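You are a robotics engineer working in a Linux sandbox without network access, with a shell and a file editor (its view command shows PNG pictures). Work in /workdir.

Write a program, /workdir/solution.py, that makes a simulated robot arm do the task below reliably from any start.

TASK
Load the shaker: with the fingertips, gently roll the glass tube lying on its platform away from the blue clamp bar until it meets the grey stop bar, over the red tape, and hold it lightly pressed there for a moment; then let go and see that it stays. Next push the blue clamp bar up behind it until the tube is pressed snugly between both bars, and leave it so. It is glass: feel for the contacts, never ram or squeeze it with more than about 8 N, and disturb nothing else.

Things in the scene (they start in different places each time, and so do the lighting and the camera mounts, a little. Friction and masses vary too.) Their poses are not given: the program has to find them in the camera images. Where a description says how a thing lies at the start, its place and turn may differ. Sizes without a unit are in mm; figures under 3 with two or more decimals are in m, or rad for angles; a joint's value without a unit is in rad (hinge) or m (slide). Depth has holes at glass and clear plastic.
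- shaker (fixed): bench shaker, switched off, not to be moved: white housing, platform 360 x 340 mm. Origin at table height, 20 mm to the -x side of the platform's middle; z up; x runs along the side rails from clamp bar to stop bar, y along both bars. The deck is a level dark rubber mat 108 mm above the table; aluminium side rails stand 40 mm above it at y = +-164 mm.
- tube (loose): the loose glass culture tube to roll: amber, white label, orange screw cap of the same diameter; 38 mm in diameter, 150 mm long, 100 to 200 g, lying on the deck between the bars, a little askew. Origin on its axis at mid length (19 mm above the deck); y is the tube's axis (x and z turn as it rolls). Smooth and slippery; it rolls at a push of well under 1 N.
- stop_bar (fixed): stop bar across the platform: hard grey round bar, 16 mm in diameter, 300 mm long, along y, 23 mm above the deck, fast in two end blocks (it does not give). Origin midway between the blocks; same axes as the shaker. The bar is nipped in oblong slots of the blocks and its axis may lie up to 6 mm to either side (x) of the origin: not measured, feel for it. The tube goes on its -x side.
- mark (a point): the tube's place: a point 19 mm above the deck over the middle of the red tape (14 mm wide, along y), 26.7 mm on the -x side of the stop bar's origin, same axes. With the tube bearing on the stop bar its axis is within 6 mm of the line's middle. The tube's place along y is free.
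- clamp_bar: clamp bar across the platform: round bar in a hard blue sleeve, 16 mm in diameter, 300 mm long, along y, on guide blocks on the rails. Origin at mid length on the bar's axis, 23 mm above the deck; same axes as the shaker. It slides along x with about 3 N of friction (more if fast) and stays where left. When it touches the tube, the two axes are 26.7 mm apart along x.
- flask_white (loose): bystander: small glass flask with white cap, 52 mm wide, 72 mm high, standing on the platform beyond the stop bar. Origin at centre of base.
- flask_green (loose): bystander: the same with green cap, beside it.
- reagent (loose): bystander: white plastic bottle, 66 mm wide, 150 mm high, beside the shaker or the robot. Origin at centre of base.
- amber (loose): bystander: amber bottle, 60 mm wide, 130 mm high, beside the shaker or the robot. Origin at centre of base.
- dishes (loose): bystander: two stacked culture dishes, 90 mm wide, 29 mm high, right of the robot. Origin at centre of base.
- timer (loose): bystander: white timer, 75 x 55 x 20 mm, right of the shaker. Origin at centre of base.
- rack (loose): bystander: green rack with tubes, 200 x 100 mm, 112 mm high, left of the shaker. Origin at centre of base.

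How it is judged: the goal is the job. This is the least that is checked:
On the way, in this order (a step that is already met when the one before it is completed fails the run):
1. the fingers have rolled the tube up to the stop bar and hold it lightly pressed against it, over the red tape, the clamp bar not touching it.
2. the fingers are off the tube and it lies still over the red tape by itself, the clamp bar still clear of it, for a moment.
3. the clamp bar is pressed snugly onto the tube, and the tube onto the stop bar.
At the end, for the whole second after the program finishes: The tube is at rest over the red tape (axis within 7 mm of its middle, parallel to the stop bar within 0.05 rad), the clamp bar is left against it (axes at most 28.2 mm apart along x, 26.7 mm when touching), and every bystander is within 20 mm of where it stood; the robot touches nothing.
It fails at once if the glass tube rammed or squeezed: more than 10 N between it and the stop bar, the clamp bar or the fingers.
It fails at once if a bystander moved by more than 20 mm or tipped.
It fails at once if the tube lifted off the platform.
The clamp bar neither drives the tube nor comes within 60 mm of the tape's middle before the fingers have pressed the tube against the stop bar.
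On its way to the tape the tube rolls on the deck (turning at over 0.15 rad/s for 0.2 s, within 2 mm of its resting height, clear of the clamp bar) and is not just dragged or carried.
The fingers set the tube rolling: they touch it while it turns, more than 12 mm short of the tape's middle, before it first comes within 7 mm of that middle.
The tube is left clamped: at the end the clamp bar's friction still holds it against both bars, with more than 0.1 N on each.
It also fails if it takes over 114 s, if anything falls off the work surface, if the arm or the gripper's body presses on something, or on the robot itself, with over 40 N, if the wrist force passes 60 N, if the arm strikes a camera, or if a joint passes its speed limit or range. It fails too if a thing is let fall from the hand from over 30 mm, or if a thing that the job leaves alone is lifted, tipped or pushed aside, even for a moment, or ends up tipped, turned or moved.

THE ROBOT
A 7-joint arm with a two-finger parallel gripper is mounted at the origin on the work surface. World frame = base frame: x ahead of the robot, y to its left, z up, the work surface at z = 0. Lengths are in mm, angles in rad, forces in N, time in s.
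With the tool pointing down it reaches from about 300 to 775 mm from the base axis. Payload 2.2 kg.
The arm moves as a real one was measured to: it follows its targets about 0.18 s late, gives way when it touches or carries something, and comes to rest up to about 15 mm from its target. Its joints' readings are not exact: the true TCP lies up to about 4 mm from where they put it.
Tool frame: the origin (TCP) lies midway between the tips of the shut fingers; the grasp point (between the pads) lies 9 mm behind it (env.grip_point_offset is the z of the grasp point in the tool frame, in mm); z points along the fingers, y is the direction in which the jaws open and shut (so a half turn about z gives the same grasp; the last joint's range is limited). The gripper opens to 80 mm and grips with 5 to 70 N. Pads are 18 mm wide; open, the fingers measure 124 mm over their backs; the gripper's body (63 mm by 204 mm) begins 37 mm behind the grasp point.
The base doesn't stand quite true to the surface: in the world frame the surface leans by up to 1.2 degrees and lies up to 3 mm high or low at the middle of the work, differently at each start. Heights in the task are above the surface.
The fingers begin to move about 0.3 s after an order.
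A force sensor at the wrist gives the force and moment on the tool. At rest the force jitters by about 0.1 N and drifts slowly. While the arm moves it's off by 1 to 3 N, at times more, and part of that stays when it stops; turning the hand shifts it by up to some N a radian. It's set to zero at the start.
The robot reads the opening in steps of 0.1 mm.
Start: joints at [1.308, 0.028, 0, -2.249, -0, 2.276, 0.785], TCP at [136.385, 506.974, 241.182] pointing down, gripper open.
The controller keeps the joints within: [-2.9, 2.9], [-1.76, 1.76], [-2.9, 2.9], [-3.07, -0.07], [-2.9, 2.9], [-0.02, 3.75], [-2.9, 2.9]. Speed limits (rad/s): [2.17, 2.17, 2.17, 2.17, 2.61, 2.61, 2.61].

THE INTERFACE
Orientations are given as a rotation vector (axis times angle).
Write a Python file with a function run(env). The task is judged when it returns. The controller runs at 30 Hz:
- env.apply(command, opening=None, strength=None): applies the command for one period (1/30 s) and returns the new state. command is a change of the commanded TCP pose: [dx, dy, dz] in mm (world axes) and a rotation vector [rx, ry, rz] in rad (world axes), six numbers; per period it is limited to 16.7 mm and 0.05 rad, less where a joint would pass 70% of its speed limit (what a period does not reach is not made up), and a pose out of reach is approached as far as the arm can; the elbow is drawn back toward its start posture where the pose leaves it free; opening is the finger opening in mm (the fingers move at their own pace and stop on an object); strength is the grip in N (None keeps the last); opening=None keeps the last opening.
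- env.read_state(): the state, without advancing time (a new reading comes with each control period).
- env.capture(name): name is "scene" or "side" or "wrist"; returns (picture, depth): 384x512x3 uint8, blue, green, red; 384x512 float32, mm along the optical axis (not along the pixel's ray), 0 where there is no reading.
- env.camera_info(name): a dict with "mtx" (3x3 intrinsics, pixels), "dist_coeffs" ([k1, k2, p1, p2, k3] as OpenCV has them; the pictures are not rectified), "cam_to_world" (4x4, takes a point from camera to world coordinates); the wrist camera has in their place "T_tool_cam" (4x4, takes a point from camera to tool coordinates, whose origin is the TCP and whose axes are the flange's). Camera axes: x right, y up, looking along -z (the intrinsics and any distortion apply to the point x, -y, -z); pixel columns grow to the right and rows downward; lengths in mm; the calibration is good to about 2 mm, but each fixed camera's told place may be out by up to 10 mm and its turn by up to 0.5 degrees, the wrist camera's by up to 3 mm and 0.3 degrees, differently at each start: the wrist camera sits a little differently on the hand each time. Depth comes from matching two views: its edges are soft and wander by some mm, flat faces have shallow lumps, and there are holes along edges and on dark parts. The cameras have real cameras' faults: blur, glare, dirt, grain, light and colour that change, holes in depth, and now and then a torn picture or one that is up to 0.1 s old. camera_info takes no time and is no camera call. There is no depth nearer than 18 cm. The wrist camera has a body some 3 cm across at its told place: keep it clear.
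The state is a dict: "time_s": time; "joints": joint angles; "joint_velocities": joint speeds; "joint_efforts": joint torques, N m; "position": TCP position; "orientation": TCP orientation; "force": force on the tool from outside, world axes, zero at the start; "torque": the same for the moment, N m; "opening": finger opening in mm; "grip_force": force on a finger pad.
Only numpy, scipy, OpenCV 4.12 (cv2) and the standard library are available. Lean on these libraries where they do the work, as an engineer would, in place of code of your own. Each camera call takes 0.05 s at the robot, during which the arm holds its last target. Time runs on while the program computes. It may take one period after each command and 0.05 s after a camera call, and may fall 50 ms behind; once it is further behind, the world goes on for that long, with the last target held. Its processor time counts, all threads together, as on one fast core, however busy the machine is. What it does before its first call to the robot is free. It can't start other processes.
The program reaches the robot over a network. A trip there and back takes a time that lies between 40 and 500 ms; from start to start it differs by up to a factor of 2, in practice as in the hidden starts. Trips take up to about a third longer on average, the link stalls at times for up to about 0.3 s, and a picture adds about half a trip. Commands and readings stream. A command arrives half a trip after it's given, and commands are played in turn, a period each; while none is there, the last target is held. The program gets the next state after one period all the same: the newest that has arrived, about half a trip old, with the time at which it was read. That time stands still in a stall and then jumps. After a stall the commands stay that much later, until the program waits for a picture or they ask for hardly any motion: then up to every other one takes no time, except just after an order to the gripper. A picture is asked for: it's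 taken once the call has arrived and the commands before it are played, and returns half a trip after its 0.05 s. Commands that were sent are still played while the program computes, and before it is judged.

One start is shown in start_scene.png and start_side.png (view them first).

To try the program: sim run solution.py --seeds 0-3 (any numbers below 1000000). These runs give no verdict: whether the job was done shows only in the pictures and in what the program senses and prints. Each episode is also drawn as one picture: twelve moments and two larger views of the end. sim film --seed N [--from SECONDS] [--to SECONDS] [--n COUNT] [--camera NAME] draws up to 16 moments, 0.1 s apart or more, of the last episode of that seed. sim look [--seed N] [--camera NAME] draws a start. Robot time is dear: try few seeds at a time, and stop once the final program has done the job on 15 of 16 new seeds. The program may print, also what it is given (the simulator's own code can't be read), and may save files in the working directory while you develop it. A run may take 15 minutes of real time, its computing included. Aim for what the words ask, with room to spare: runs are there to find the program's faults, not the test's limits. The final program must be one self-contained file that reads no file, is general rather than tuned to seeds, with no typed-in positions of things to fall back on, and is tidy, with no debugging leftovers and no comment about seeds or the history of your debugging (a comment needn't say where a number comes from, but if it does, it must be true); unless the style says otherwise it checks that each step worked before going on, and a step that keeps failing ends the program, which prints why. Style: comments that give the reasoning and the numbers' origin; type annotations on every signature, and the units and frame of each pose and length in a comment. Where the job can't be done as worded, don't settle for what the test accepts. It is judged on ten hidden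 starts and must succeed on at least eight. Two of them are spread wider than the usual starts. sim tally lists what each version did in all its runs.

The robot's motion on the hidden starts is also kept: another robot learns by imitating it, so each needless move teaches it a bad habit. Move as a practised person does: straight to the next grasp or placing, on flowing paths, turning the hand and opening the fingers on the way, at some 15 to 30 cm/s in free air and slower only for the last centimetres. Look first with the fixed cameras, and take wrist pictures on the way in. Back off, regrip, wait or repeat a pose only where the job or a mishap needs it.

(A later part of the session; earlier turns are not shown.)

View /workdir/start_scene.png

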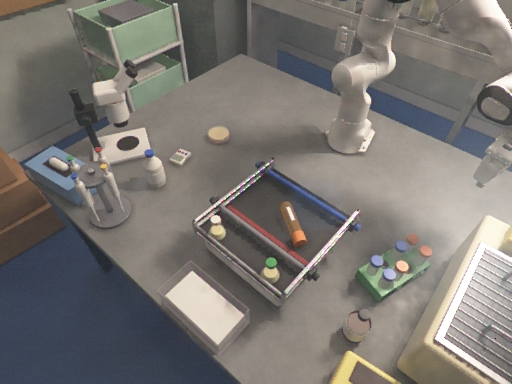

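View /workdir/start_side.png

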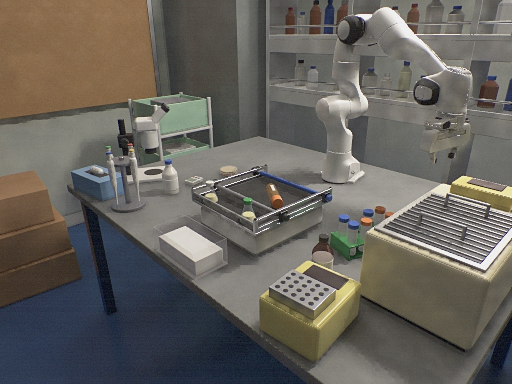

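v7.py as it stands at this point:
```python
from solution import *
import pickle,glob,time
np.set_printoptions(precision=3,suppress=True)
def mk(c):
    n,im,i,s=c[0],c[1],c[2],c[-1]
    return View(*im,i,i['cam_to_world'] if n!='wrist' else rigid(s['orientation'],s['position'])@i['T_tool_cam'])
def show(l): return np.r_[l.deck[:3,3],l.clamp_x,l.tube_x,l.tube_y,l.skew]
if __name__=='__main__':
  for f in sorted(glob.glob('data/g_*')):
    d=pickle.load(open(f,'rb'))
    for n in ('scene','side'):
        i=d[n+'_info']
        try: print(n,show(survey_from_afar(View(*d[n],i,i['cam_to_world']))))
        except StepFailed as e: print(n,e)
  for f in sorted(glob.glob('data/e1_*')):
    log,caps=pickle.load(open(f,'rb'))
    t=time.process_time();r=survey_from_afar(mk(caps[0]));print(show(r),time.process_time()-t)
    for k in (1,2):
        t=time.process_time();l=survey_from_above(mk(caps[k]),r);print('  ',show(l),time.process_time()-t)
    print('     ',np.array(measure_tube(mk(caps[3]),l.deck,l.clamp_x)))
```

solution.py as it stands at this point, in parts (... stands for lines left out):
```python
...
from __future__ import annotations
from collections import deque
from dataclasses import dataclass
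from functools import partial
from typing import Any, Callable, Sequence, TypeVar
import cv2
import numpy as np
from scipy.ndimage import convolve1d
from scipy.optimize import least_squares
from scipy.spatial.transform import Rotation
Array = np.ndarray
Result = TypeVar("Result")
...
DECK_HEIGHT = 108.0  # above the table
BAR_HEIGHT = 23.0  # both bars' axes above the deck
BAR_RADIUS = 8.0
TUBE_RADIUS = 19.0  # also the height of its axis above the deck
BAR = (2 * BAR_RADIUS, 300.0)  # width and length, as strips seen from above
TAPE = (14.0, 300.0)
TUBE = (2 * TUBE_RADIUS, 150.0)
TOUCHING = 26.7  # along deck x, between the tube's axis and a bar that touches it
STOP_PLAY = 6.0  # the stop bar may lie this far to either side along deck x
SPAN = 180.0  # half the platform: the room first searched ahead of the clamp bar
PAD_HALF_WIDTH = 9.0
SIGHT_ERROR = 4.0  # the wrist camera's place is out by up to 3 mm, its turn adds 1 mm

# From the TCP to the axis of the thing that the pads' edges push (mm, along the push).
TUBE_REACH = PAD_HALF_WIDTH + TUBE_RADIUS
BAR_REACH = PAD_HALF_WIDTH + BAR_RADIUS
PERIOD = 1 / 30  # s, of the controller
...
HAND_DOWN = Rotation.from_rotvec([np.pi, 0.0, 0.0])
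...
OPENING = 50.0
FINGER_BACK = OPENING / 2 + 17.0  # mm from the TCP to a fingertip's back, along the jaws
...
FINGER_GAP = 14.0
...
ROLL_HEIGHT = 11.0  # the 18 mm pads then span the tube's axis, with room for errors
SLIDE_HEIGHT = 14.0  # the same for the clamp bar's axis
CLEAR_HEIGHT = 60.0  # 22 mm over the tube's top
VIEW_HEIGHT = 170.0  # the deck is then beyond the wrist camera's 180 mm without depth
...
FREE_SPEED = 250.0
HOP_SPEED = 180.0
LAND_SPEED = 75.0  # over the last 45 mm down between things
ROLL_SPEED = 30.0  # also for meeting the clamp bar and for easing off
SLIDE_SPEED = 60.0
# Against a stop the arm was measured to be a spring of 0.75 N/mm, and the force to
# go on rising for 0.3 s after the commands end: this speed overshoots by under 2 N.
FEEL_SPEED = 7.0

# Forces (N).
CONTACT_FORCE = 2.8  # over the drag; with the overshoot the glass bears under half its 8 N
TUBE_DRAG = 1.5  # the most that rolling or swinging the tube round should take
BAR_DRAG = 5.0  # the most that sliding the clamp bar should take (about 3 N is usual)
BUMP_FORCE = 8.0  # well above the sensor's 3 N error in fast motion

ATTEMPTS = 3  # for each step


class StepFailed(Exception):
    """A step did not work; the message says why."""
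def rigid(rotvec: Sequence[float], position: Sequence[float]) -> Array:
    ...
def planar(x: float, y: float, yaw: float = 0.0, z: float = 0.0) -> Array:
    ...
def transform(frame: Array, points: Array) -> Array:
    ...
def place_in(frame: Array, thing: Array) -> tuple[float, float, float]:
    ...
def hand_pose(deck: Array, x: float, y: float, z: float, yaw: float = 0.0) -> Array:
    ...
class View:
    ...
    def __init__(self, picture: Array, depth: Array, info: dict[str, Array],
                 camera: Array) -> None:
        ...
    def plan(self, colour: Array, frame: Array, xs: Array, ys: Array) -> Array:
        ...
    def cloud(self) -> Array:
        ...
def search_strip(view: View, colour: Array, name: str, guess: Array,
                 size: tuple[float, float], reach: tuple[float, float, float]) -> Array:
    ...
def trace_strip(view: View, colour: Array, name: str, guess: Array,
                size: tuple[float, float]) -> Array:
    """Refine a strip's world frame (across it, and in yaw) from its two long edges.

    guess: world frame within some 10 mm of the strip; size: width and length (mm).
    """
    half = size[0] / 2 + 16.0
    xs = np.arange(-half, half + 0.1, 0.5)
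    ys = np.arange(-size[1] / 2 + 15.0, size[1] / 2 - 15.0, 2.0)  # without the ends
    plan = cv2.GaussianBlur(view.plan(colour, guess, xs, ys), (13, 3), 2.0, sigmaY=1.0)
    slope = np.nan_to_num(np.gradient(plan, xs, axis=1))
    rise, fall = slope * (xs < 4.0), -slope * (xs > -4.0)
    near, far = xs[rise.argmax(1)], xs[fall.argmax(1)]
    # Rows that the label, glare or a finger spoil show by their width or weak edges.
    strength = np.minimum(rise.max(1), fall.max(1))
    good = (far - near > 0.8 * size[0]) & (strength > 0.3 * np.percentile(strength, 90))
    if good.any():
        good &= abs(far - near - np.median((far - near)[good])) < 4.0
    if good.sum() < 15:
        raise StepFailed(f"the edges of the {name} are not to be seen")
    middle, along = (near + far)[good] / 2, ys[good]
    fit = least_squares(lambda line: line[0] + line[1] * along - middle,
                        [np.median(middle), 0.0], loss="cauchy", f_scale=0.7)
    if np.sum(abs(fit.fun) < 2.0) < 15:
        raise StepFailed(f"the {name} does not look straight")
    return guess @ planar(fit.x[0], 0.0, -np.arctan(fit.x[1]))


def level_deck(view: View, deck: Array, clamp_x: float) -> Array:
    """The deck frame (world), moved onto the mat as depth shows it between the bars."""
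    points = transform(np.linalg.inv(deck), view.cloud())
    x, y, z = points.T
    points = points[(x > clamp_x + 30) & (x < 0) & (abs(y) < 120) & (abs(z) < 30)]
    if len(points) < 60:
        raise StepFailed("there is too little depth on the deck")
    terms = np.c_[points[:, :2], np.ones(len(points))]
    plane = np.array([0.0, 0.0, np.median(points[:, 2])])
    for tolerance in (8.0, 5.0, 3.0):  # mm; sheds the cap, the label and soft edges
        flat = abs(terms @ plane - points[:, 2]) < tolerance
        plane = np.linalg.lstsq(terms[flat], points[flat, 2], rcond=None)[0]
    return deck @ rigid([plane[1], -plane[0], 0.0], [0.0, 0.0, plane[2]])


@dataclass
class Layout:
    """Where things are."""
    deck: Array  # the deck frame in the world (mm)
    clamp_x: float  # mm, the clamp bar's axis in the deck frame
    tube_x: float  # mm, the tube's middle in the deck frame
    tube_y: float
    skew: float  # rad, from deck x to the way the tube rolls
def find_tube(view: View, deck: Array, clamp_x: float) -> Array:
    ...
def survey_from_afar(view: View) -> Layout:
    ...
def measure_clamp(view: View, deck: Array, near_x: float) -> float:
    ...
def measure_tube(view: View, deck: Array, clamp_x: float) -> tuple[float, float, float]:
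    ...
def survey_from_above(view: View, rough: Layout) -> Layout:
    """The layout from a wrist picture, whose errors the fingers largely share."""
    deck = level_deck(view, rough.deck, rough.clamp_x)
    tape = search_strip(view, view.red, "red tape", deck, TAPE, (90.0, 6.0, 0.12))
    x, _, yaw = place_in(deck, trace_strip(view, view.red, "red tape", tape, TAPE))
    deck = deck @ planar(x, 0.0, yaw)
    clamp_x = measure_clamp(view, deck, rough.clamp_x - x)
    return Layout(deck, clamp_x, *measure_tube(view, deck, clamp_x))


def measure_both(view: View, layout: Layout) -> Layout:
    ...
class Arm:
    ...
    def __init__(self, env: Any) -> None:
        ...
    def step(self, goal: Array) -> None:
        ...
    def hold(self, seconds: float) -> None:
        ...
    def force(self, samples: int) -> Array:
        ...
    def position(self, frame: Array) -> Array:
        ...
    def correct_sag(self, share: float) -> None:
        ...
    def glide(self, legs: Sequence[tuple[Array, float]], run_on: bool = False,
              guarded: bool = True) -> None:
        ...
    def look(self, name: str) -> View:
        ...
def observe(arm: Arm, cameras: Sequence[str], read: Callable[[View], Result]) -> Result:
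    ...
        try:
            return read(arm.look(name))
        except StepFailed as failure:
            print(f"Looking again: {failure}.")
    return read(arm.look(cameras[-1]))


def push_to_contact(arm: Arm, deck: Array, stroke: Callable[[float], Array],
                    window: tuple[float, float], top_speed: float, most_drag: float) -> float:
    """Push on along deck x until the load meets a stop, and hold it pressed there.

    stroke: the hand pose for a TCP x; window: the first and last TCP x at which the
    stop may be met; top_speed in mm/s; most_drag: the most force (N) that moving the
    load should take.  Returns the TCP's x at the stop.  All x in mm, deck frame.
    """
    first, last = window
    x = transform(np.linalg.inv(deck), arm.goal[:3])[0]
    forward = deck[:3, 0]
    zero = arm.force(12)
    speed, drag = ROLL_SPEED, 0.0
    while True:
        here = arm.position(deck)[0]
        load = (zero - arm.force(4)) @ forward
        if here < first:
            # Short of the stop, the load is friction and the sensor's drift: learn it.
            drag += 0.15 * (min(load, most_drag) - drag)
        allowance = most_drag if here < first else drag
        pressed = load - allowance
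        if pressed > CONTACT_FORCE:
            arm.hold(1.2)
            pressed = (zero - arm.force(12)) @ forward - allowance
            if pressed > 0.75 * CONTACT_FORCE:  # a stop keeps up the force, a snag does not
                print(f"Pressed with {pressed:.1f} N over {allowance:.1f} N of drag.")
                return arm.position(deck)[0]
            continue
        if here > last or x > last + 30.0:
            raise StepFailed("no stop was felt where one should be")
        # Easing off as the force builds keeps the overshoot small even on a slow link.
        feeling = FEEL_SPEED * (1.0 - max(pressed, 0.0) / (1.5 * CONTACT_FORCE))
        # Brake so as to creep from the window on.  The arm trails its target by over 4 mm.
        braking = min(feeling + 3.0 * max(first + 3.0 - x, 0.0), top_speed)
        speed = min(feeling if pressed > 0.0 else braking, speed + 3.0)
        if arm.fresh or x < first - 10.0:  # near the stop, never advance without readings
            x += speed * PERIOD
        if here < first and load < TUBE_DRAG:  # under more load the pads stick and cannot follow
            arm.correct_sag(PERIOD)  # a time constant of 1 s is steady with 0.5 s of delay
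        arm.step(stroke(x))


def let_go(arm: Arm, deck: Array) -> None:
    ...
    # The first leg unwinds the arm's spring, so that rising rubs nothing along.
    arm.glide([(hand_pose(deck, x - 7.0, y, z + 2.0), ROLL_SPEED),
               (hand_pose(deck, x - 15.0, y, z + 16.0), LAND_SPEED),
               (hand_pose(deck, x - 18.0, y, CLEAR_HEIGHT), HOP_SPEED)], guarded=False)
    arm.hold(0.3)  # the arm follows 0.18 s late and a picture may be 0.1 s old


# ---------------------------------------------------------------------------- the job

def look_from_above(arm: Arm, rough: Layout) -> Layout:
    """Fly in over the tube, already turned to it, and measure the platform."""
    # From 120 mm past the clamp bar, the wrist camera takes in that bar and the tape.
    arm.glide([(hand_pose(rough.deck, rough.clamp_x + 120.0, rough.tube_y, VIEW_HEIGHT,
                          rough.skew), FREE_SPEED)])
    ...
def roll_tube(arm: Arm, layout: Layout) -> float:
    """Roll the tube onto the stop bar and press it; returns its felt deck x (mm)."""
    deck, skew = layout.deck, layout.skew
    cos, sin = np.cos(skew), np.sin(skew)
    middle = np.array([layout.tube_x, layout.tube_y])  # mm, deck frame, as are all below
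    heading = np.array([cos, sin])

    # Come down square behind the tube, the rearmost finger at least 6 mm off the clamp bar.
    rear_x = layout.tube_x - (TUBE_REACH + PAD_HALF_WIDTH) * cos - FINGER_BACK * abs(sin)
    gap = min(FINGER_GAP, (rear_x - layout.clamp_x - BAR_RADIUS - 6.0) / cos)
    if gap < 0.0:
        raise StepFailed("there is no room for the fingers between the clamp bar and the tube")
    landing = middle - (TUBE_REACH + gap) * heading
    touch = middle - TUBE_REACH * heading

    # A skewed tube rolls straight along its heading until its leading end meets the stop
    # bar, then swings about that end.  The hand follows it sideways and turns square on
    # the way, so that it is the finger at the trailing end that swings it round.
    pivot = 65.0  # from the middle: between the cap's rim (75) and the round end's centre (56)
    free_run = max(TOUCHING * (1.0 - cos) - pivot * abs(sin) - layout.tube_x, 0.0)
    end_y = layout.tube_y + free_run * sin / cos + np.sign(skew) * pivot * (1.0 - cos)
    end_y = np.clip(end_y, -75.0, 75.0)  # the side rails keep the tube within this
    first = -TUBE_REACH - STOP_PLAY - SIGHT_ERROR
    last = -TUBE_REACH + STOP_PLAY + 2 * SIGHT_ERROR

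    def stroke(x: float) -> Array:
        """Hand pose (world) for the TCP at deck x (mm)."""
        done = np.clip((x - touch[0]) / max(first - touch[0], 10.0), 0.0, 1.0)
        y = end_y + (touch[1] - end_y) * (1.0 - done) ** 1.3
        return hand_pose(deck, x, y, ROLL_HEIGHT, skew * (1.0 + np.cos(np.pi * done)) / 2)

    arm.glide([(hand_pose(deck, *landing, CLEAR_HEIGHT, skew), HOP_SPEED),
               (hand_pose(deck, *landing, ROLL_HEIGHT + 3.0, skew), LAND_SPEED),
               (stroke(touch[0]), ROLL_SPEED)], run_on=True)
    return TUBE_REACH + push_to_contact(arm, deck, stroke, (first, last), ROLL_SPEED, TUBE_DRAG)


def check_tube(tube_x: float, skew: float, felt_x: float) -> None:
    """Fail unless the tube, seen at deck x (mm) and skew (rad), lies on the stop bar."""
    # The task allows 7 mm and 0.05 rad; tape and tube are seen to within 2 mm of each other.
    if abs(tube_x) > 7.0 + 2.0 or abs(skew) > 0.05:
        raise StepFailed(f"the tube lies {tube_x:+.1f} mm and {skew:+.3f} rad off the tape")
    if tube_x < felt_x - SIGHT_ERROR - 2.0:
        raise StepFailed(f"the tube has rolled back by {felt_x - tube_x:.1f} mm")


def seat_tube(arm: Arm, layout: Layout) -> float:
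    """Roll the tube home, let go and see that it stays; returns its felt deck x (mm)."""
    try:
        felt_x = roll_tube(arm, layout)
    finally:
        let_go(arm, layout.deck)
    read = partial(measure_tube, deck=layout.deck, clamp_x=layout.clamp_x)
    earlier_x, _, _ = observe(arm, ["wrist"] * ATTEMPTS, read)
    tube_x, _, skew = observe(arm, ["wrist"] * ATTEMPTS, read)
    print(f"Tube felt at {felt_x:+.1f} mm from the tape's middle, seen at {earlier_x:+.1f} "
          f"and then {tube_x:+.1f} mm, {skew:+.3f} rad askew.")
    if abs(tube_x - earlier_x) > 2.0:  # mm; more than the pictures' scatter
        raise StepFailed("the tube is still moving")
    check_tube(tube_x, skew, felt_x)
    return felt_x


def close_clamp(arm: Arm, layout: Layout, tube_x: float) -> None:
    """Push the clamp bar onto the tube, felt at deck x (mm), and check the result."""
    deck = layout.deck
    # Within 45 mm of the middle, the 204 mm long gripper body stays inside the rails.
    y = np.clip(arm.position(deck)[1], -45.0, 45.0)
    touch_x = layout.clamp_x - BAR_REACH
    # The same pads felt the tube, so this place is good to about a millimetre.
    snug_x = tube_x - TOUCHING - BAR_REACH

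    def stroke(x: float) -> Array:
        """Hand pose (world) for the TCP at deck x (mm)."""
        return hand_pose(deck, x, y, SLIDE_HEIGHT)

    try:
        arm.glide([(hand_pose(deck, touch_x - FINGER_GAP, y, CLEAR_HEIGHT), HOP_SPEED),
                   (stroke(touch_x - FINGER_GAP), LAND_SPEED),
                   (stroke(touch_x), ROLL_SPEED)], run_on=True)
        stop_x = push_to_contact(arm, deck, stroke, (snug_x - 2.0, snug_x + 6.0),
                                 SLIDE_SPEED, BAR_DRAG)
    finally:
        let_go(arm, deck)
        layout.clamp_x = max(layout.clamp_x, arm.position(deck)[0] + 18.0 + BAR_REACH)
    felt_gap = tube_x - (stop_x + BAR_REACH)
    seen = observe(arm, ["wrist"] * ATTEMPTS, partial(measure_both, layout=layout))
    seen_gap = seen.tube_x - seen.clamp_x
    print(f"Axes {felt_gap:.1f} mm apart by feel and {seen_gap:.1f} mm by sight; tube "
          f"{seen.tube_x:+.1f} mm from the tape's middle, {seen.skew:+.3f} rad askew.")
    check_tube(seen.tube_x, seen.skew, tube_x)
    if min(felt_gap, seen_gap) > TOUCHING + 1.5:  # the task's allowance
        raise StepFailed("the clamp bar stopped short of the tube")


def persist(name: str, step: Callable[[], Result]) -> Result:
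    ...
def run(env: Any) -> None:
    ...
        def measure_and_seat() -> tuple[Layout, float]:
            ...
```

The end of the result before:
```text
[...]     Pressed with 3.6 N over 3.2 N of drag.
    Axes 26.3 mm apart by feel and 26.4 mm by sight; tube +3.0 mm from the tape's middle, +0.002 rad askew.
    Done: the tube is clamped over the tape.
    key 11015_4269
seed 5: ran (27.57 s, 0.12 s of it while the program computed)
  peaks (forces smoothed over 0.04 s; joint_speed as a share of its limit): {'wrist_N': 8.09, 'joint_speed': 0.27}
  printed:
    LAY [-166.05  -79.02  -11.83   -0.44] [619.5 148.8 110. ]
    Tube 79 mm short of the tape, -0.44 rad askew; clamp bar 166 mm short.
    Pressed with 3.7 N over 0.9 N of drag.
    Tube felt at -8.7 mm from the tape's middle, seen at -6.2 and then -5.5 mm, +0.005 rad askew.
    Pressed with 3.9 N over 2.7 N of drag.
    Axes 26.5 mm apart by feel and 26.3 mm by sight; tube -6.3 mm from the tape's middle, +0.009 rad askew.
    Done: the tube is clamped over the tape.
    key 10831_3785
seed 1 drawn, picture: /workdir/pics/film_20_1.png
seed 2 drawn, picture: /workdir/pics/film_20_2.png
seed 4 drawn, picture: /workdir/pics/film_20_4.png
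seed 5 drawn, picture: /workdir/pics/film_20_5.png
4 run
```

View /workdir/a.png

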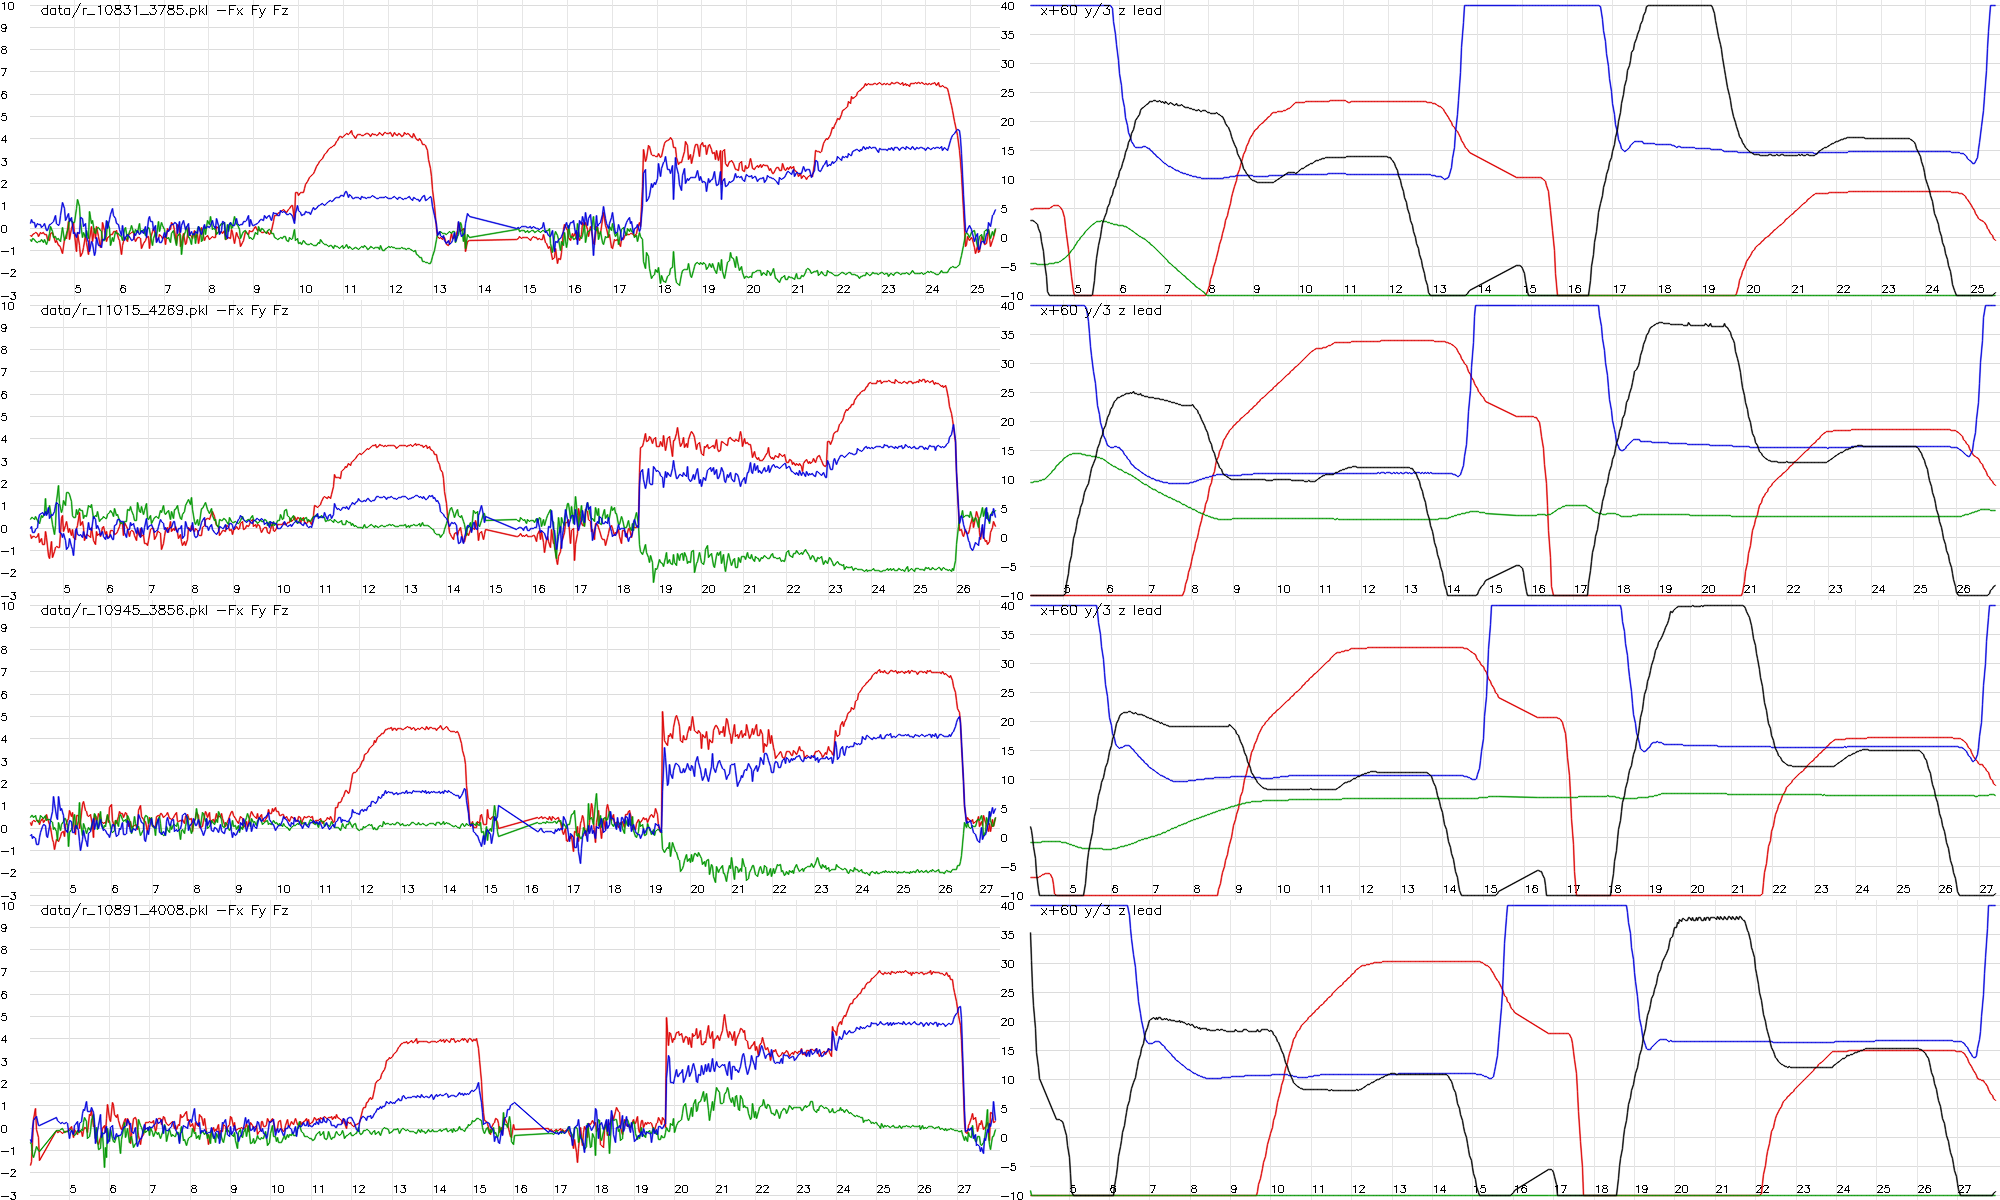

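```bash
cd /workdir; cat > v9.py <<'E'
import sys,os
from v7 import *
fs=sorted(glob.glob('data/r_*'),key=os.path.getmtime)[-int(sys.argv[1]):]
rows=[]
for f in fs:
    log,caps,decks=pickle.load(open(f,'rb'));D=decks[0];row=[]
    for c in [c for c in caps if c[0]=='wrist'][:4]:
        v=mk(c);im=c[1][0].copy()
        try:
            x,y,a=measure_tube(v,D,-180)
            for T,w,l in ((D@planar(x,y,a,19),19,75),(D,7,150)):
                P=transform(np.linalg.inv(v.camera)@T,np.array([[-w,-l,0],[w,-l,0],[w,l,0],[-w,l,0.]]))
                uv=P[:,:2]/P[:,2:]*np.diag(v.matrix)[:2]+v.matrix[:2,2]
                cv2.polylines(im,[uv.astype(np.int32)],True,(0,255,0),1)
            cv2.putText(im,'%s %.1f %.1f %.3f'%(f[7:-4],x,y,a),(5,375),0,.5,(0,255,255))
        except StepFailed as e: print(f,e)
        row.append(im)
    row+=[0*im]*(4-len(row))
    rows.append(np.hstack(row))
cv2.imwrite('a.png',np.vstack(rows))
E
python3 v9.py 4
```

View /workdir/a.png

View /workdir/pics/film_20_2.png

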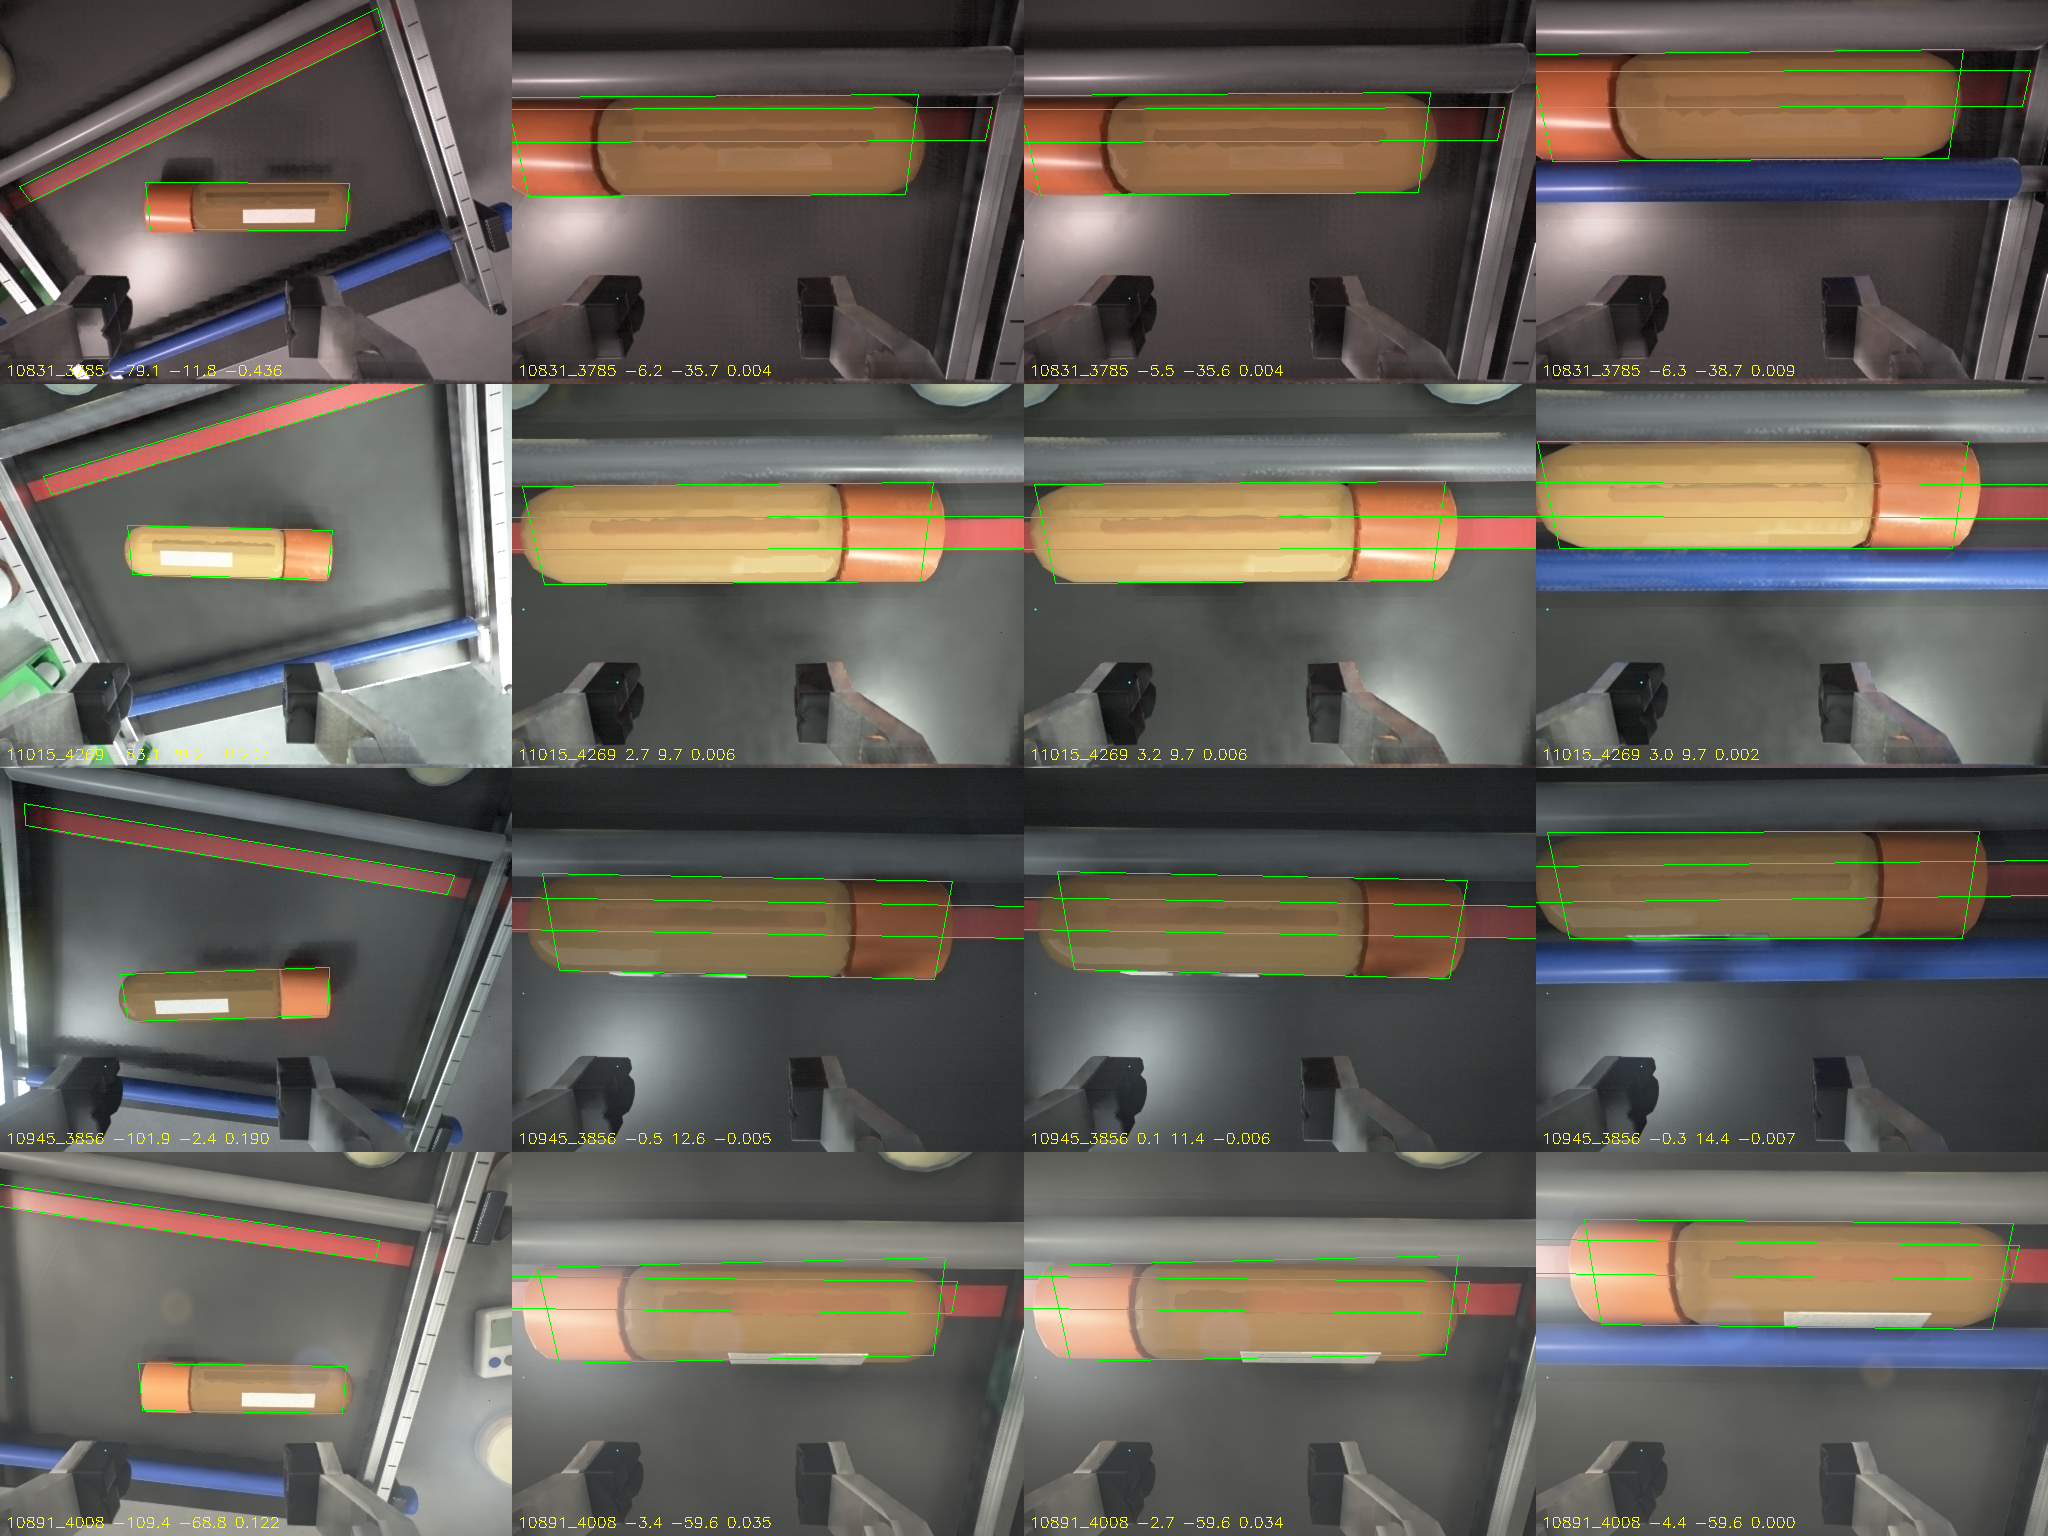

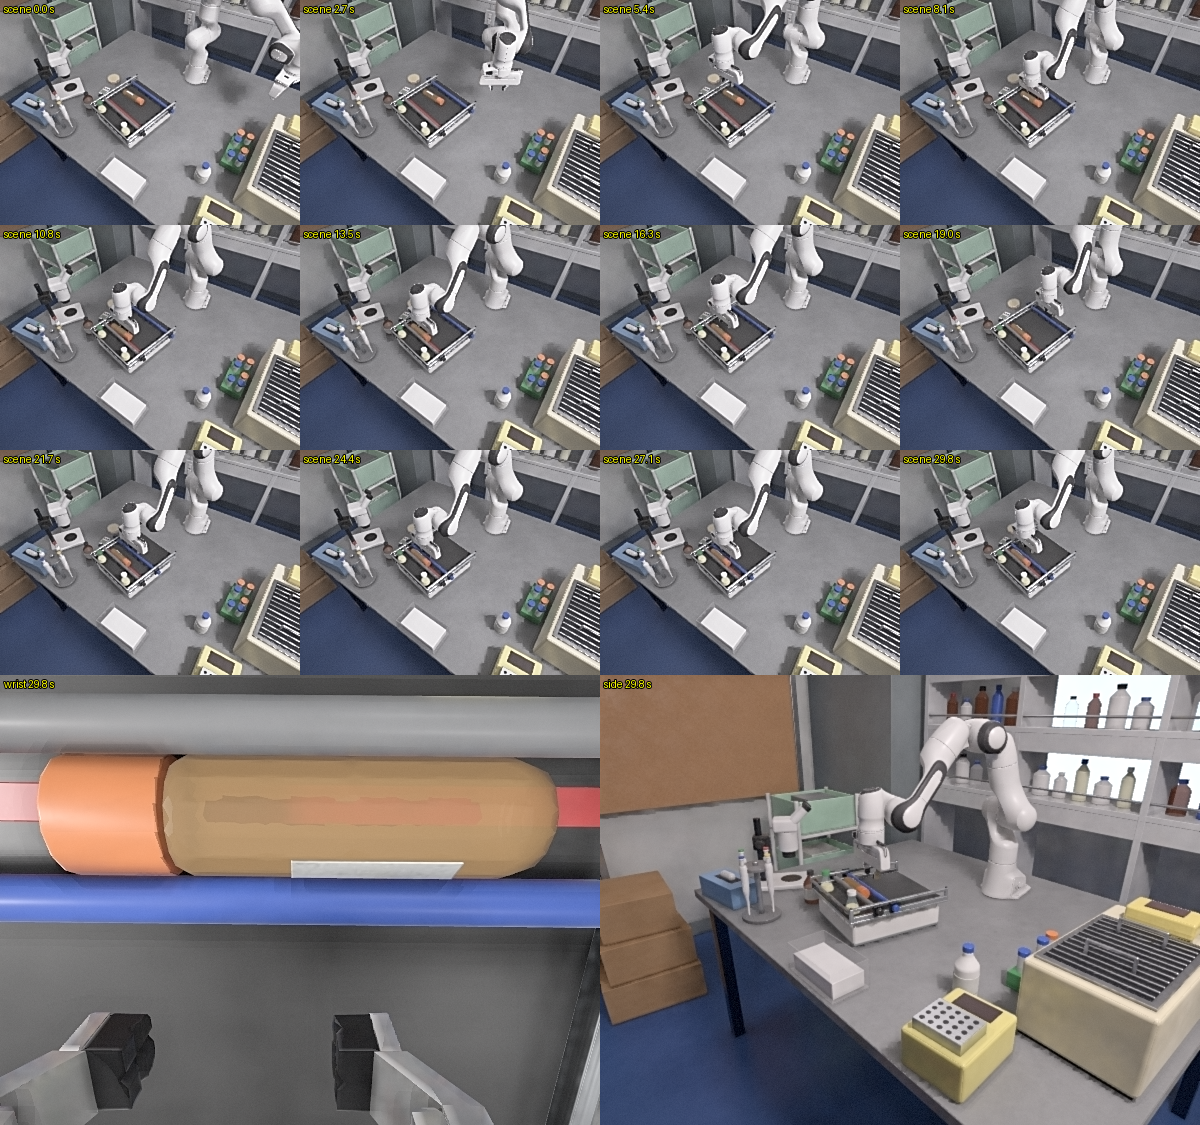

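```bash
cd /workdir; python3 - <<'E'
s=open('solution.py').read()
def rep(a,b):
    global s
    assert s.count(a)==1,a
    s=s.replace(a,b)
def between(a,b,new):
    global s
    i=s.index(a);j=s.index(b,i);s=s[:i]+new+s[j:]
between("    rise, fall = slope","def level_deck",'''    # Each row gives its steepest rise on the near side and steepest fall on the far side.
    edges = []
    for side in (-1.0, 1.0):
        steepness = -side * slope * (side * xs > -4.0)
        strength = steepness.max(1)
        clear = strength > 0.3 * np.percentile(strength, 90)
        if clear.sum() < 15:
            raise StepFailed(f"the edges of the {name} are not to be seen")
        edges.append(np.c_[xs[steepness.argmax(1)], ys, np.full(len(ys), side)][clear])
    across, along, sides = np.vstack(edges).T

    def misfit(lines: Array) -> Array:
        """Edge points' errors (mm) from two parallel lines: middle, slope, half width."""
        return lines[0] + lines[1] * along + lines[2] * sides - across

    near, far = (np.median(edge[:, 0]) for edge in edges)
    lines = np.array([(near + far) / 2, 0.0, (far - near) / 2])
    for scale in (1.5, 0.4):  # mm; sheds what the label, glare or a finger spoil
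        lines = least_squares(misfit, lines, loss="cauchy", f_scale=scale).x
    if np.mean(abs(misfit(lines)) < 2.0) < 0.4 or not 0.7 < 2 * lines[2] / size[0] < 1.6:
        raise StepFailed(f"what was taken for the {name} has not its shape")
    return guess @ planar(lines[0], 0.0, -np.arctan(lines[1]))


''')
rep('''@dataclass
class Layout:''','''def centre_deck(view: View, deck: Array, clamp_x: float) -> Array:
    """The deck frame (world), slid along y to midway between the side rails if one shows."""
    x, y, z = transform(np.linalg.inv(deck), view.cloud()).T
    off = abs(y) - RAIL_Y
    rail = (x > clamp_x + 30) & (x < 0) & (abs(off) < 40) & (abs(z - RAIL_HEIGHT) < 6)
    return deck @ planar(0.0, np.median((np.sign(y) * off)[rail])) if rail.sum() > 100 else deck


@dataclass
class Layout:''')
rep("STOP_PLAY = 6.0","RAIL_Y, RAIL_HEIGHT = 164.0, 40.0  # the side rails, in the deck frame\nSTOP_PLAY = 6.0")
rep('''    deck = level_deck(view, rough.deck, rough.clamp_x)
''','''    deck = level_deck(view, rough.deck, rough.clamp_x)
    # The table leans by 0.021 rad at most; far more than that means spoilt depth.
    if np.hypot(*deck[:2, 2]) > 0.06 or abs(deck[2, 3] - DECK_HEIGHT) > 20.0:
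        raise StepFailed("the deck's depth makes no sense")
''')
rep('''    clamp_x = measure_clamp(view, deck, rough.clamp_x - x)
''','''    clamp_x = measure_clamp(view, deck, rough.clamp_x - x)
    deck = centre_deck(view, deck, clamp_x)
''')
rep('''TUBE_DRAG = 1.5  # the most that rolling or swinging the tube round should take
BAR_DRAG = 5.0  # the most that sliding the clamp bar should take (about 3 N is usual)
''','''# The least and most that the sensor should show while a load moves freely.
TUBE_DRAG = (-2.5, 1.5)  # under 1 N, but turning the hand shifts the reading
BAR_DRAG = (2.5, 5.0)  # about 3 N, more if fast
''')
between("def push_to_contact","# ---------------------------------------------------------------------------- the job",'''def land(arm: Arm, over: Array, down: Array, touch: Array) -> None:
    """Come down behind a thing and run on up to it; all three are hand poses (world)."""
    try:
        arm.glide([(over, HOP_SPEED), (down, LAND_SPEED), (touch, ROLL_SPEED)], run_on=True)
    except StepFailed:
        arm.glide([(arm.goal + [0.0, 0.0, CLEAR_HEIGHT, 0.0, 0.0, 0.0], HOP_SPEED)],
                  guarded=False)
        raise


def push_to_contact(arm: Arm, deck: Array, stroke: Callable[[float], Array],
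                    window: tuple[float, float], top_speed: float,
                    drag_range: tuple[float, float]) -> float:
    """Push on along deck x until the load meets a stop, and hold it pressed there.

    stroke: the hand pose for a TCP x; window: the first and last TCP x at which the
    stop may be met; top_speed in mm/s; drag_range: the force (N) that moving the load
    may take.  Returns the TCP's x at the stop.  All x in mm, deck frame.
    """
    first, last = window
    x = transform(np.linalg.inv(deck), arm.goal[:3])[0]
    forward = deck[:3, 0]
    zero = arm.force(12)
    speed, drag = ROLL_SPEED, max(drag_range[0], 0.0)
    while True:
        here = arm.position(deck)[0]
        load = (zero - arm.force(4)) @ forward
        if here < first:
            # Short of the stop, the load is friction and the sensor's drift: learn it,
            # over about 0.2 s, and take only more than its most for a jam.
            drag += 0.15 * (np.clip(load, *drag_range) - drag)
        allowance = drag_range[1] if here < first else drag
        pressed = load - allowance
        if pressed > CONTACT_FORCE:
            arm.hold(1.2)
            pressed = (zero - arm.force(12)) @ forward - allowance
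            if pressed < 0.75 * CONTACT_FORCE:  # a stop keeps up the force, a snag does not
                continue
            print(f"Pressed with {pressed:.1f} N over {allowance:.1f} N of drag.")
            return arm.position(deck)[0]
        if here > last or x > last + 30.0:
            raise StepFailed("no stop was felt where one should be")
        # Easing off as the force builds keeps the overshoot small even on a slow link.
        feeling = FEEL_SPEED * (1.0 - max(pressed, 0.0) / (1.5 * CONTACT_FORCE))
        # Brake so as to creep through the window; the arm trails its target by over 4 mm.
        braking = min(feeling + 3.0 * max(first + 3.0 - x, 0.0), top_speed)
        speed = min(feeling if pressed > 0.0 else braking, speed + 3.0)
        if arm.fresh or x < first - 10.0:  # near the stop, never advance without readings
            x += speed * PERIOD
        if here < first and load < TUBE_DRAG[1]:  # under more load the pads stick in height
            arm.correct_sag(PERIOD)  # a time constant of 1 s is steady with 0.5 s of delay
        arm.step(stroke(x))


def let_go(arm: Arm, deck: Array) -> None:
    """Ease the fingers back off their load and up clear of it, ready for a picture."""
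    x = arm.position(deck)[0]  # mm, deck frame: where the load holds the hand back
    _, y, z = transform(np.linalg.inv(deck), arm.goal[:3])
    yaw = place_in(deck, rigid(arm.goal[3:], arm.goal[:3]))[2]
    # The first leg unwinds the arm's spring, so that rising rubs nothing along.
    arm.glide([(hand_pose(deck, x - 7.0, y, z + 2.0, yaw), ROLL_SPEED),
               (hand_pose(deck, x - 15.0, y, z + 16.0, yaw), LAND_SPEED),
               (hand_pose(deck, x - 18.0, y, CLEAR_HEIGHT, yaw), HOP_SPEED)], guarded=False)
    arm.hold(0.3)  # the arm follows 0.18 s late and a picture may be 0.1 s old


''')
rep('"""Roll the tube onto the stop bar and press it; returns its felt deck x (mm)."""','"""Roll the tube onto the stop bar, press it and let go; returns its felt deck x (mm)."""')
between("    arm.glide([(hand_pose(deck, *landing, CLEAR","def check_tube",'''    # The arm was measured to sag up to 4 mm more on the way down than when it pushes.
    land(arm, hand_pose(deck, *landing, CLEAR_HEIGHT, skew),
         hand_pose(deck, *landing, ROLL_HEIGHT + 3.0, skew), stroke(touch[0]))
    try:
        return TUBE_REACH + push_to_contact(arm, deck, stroke, (first, last),
                                            ROLL_SPEED, TUBE_DRAG)
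    finally:
        let_go(arm, deck)


''')
rep('''    try:
        felt_x = roll_tube(arm, layout)
    finally:
        let_go(arm, layout.deck)
''','''    felt_x = roll_tube(arm, layout)
''')
between("    try:\n        arm.glide([(hand_pose(deck, touch_x","    felt_gap =",'''    land(arm, hand_pose(deck, touch_x - FINGER_GAP, y, CLEAR_HEIGHT),
         stroke(touch_x - FINGER_GAP), stroke(touch_x))
    try:
        stop_x = push_to_contact(arm, deck, stroke, (snug_x - 2.0, snug_x + 6.0),
                                 SLIDE_SPEED, BAR_DRAG)
    finally:
        # The bar stays where it is left, which is where another attempt must find it.
        layout.clamp_x = max(layout.clamp_x, arm.position(deck)[0] + BAR_REACH)
        let_go(arm, deck)
''')
open('solution.py','w').write(s)
E
cat > v10.py <<'E'
import sys,os,solution
from v7 import *
for f in sorted(glob.glob('data/r_*'),key=os.path.getmtime)[-int(sys.argv[1]):]:
    log,caps,decks=pickle.load(open(f,'rb'))
    t=time.process_time();r=survey_from_afar(mk(caps[0]));t1=time.process_time();l=survey_from_above(mk(caps[1]),r);t2=time.process_time()
    print(f,show(l),'dy %.0f'%place_in(r.deck,l.deck)[1],'%.2f %.2f'%(t1-t,t2-t1),[np.round(measure_tube(mk(c),l.deck,l.clamp_x),3) for c in caps[2:]])
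    if len(caps)==5:
        l.clamp_x=-27;b=measure_both(mk(caps[4]),l);print('   gap',b.tube_x-b.clamp_x)
E
python3 v10.py 6; python3 v7.py | tail -16
```

```text
data/r_10738_3941.pkl [ 637.326   44.369  111.268 -184.392  -89.268    9.207   -0.68 ] dy 2 0.09 0.04 [array([ -0.047, -62.365,   0.007]), array([  1.423, -42.778,   0.003]), array([  2.045, -42.803,   0.005])]
[ 611.58  -118.288   99.922 -180.    -107.722  -53.506    0.12 ] 0.08263567299999997
   [ 615.976 -137.706  106.758 -188.138 -109.828  -50.248    0.107] 0.04070240000000025
   [ 615.818 -137.825  106.782 -188.213 -109.325  -53.204    0.113] 0.039097256999999885
      [-109.83   -44.2      0.122]
[ 635.      42.     106.398 -180.     -87.394    9.122   -0.6  ] 0.08638943200000027
   [ 637.081   42.619  111.046 -184.134  -88.746    8.889   -0.678] 0.0339750999999997
   [ 637.068   42.238  111.037 -184.109  -88.903    9.026   -0.679] 0.03261316300000017
      [-90.759  10.527  -0.671]
[ 593.132 -159.686  110.133 -180.     -93.533   17.903    0.36 ] 0.09141261499999986
   [ 616.896 -161.532  110.923 -190.438 -103.948    9.536    0.326] 0.0409691350000001
   [ 616.453 -163.257  110.885 -190.379 -103.496    9.695    0.327] 0.03813138900000013
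      [-102.168   10.195    0.332]
[ 615.037  160.958   99.372 -180.     -93.338    2.619    0.12 ] 0.08604909399999983
   [ 621.875  154.492  106.697 -193.703 -102.216    5.035    0.195] 0.03637760099999987
   [ 622.045  153.312  106.79  -193.749 -102.18     5.047    0.199] 0.035718215000000164
      [-101.405    5.204    0.197]
Traceback (most recent call last):
  File "/workdir/v10.py", line 8, in <module>
    l.clamp_x=-27;b=measure_both(mk(caps[4]),l);print('   gap',b.tube_x-b.clamp_x)
                    ~~~~~~~~~~~~^^^^^^^^^^^^^^^
  File "/workdir/solution.py", line 311, in measure_both
    return Layout(deck, measure_clamp(view, deck, layout.clamp_x), *measure_tube(view, deck, -SPAN))
                        ~~~~~~~~~~~~~^^^^^^^^^^^^^^^^^^^^^^^^^^^^
  File "/workdir/solution.py", line 283, in measure_clamp
    clamp = search_strip(view, view.blue, "clamp bar", deck @ planar(near_x, 0, 0, BAR_HEIGHT),
  File "/workdir/solution.py", line 193, in search_strip
    raise StepFailed(f"the {name} is not to be seen")
solution.StepFailed: the clamp bar is not to be seen
```

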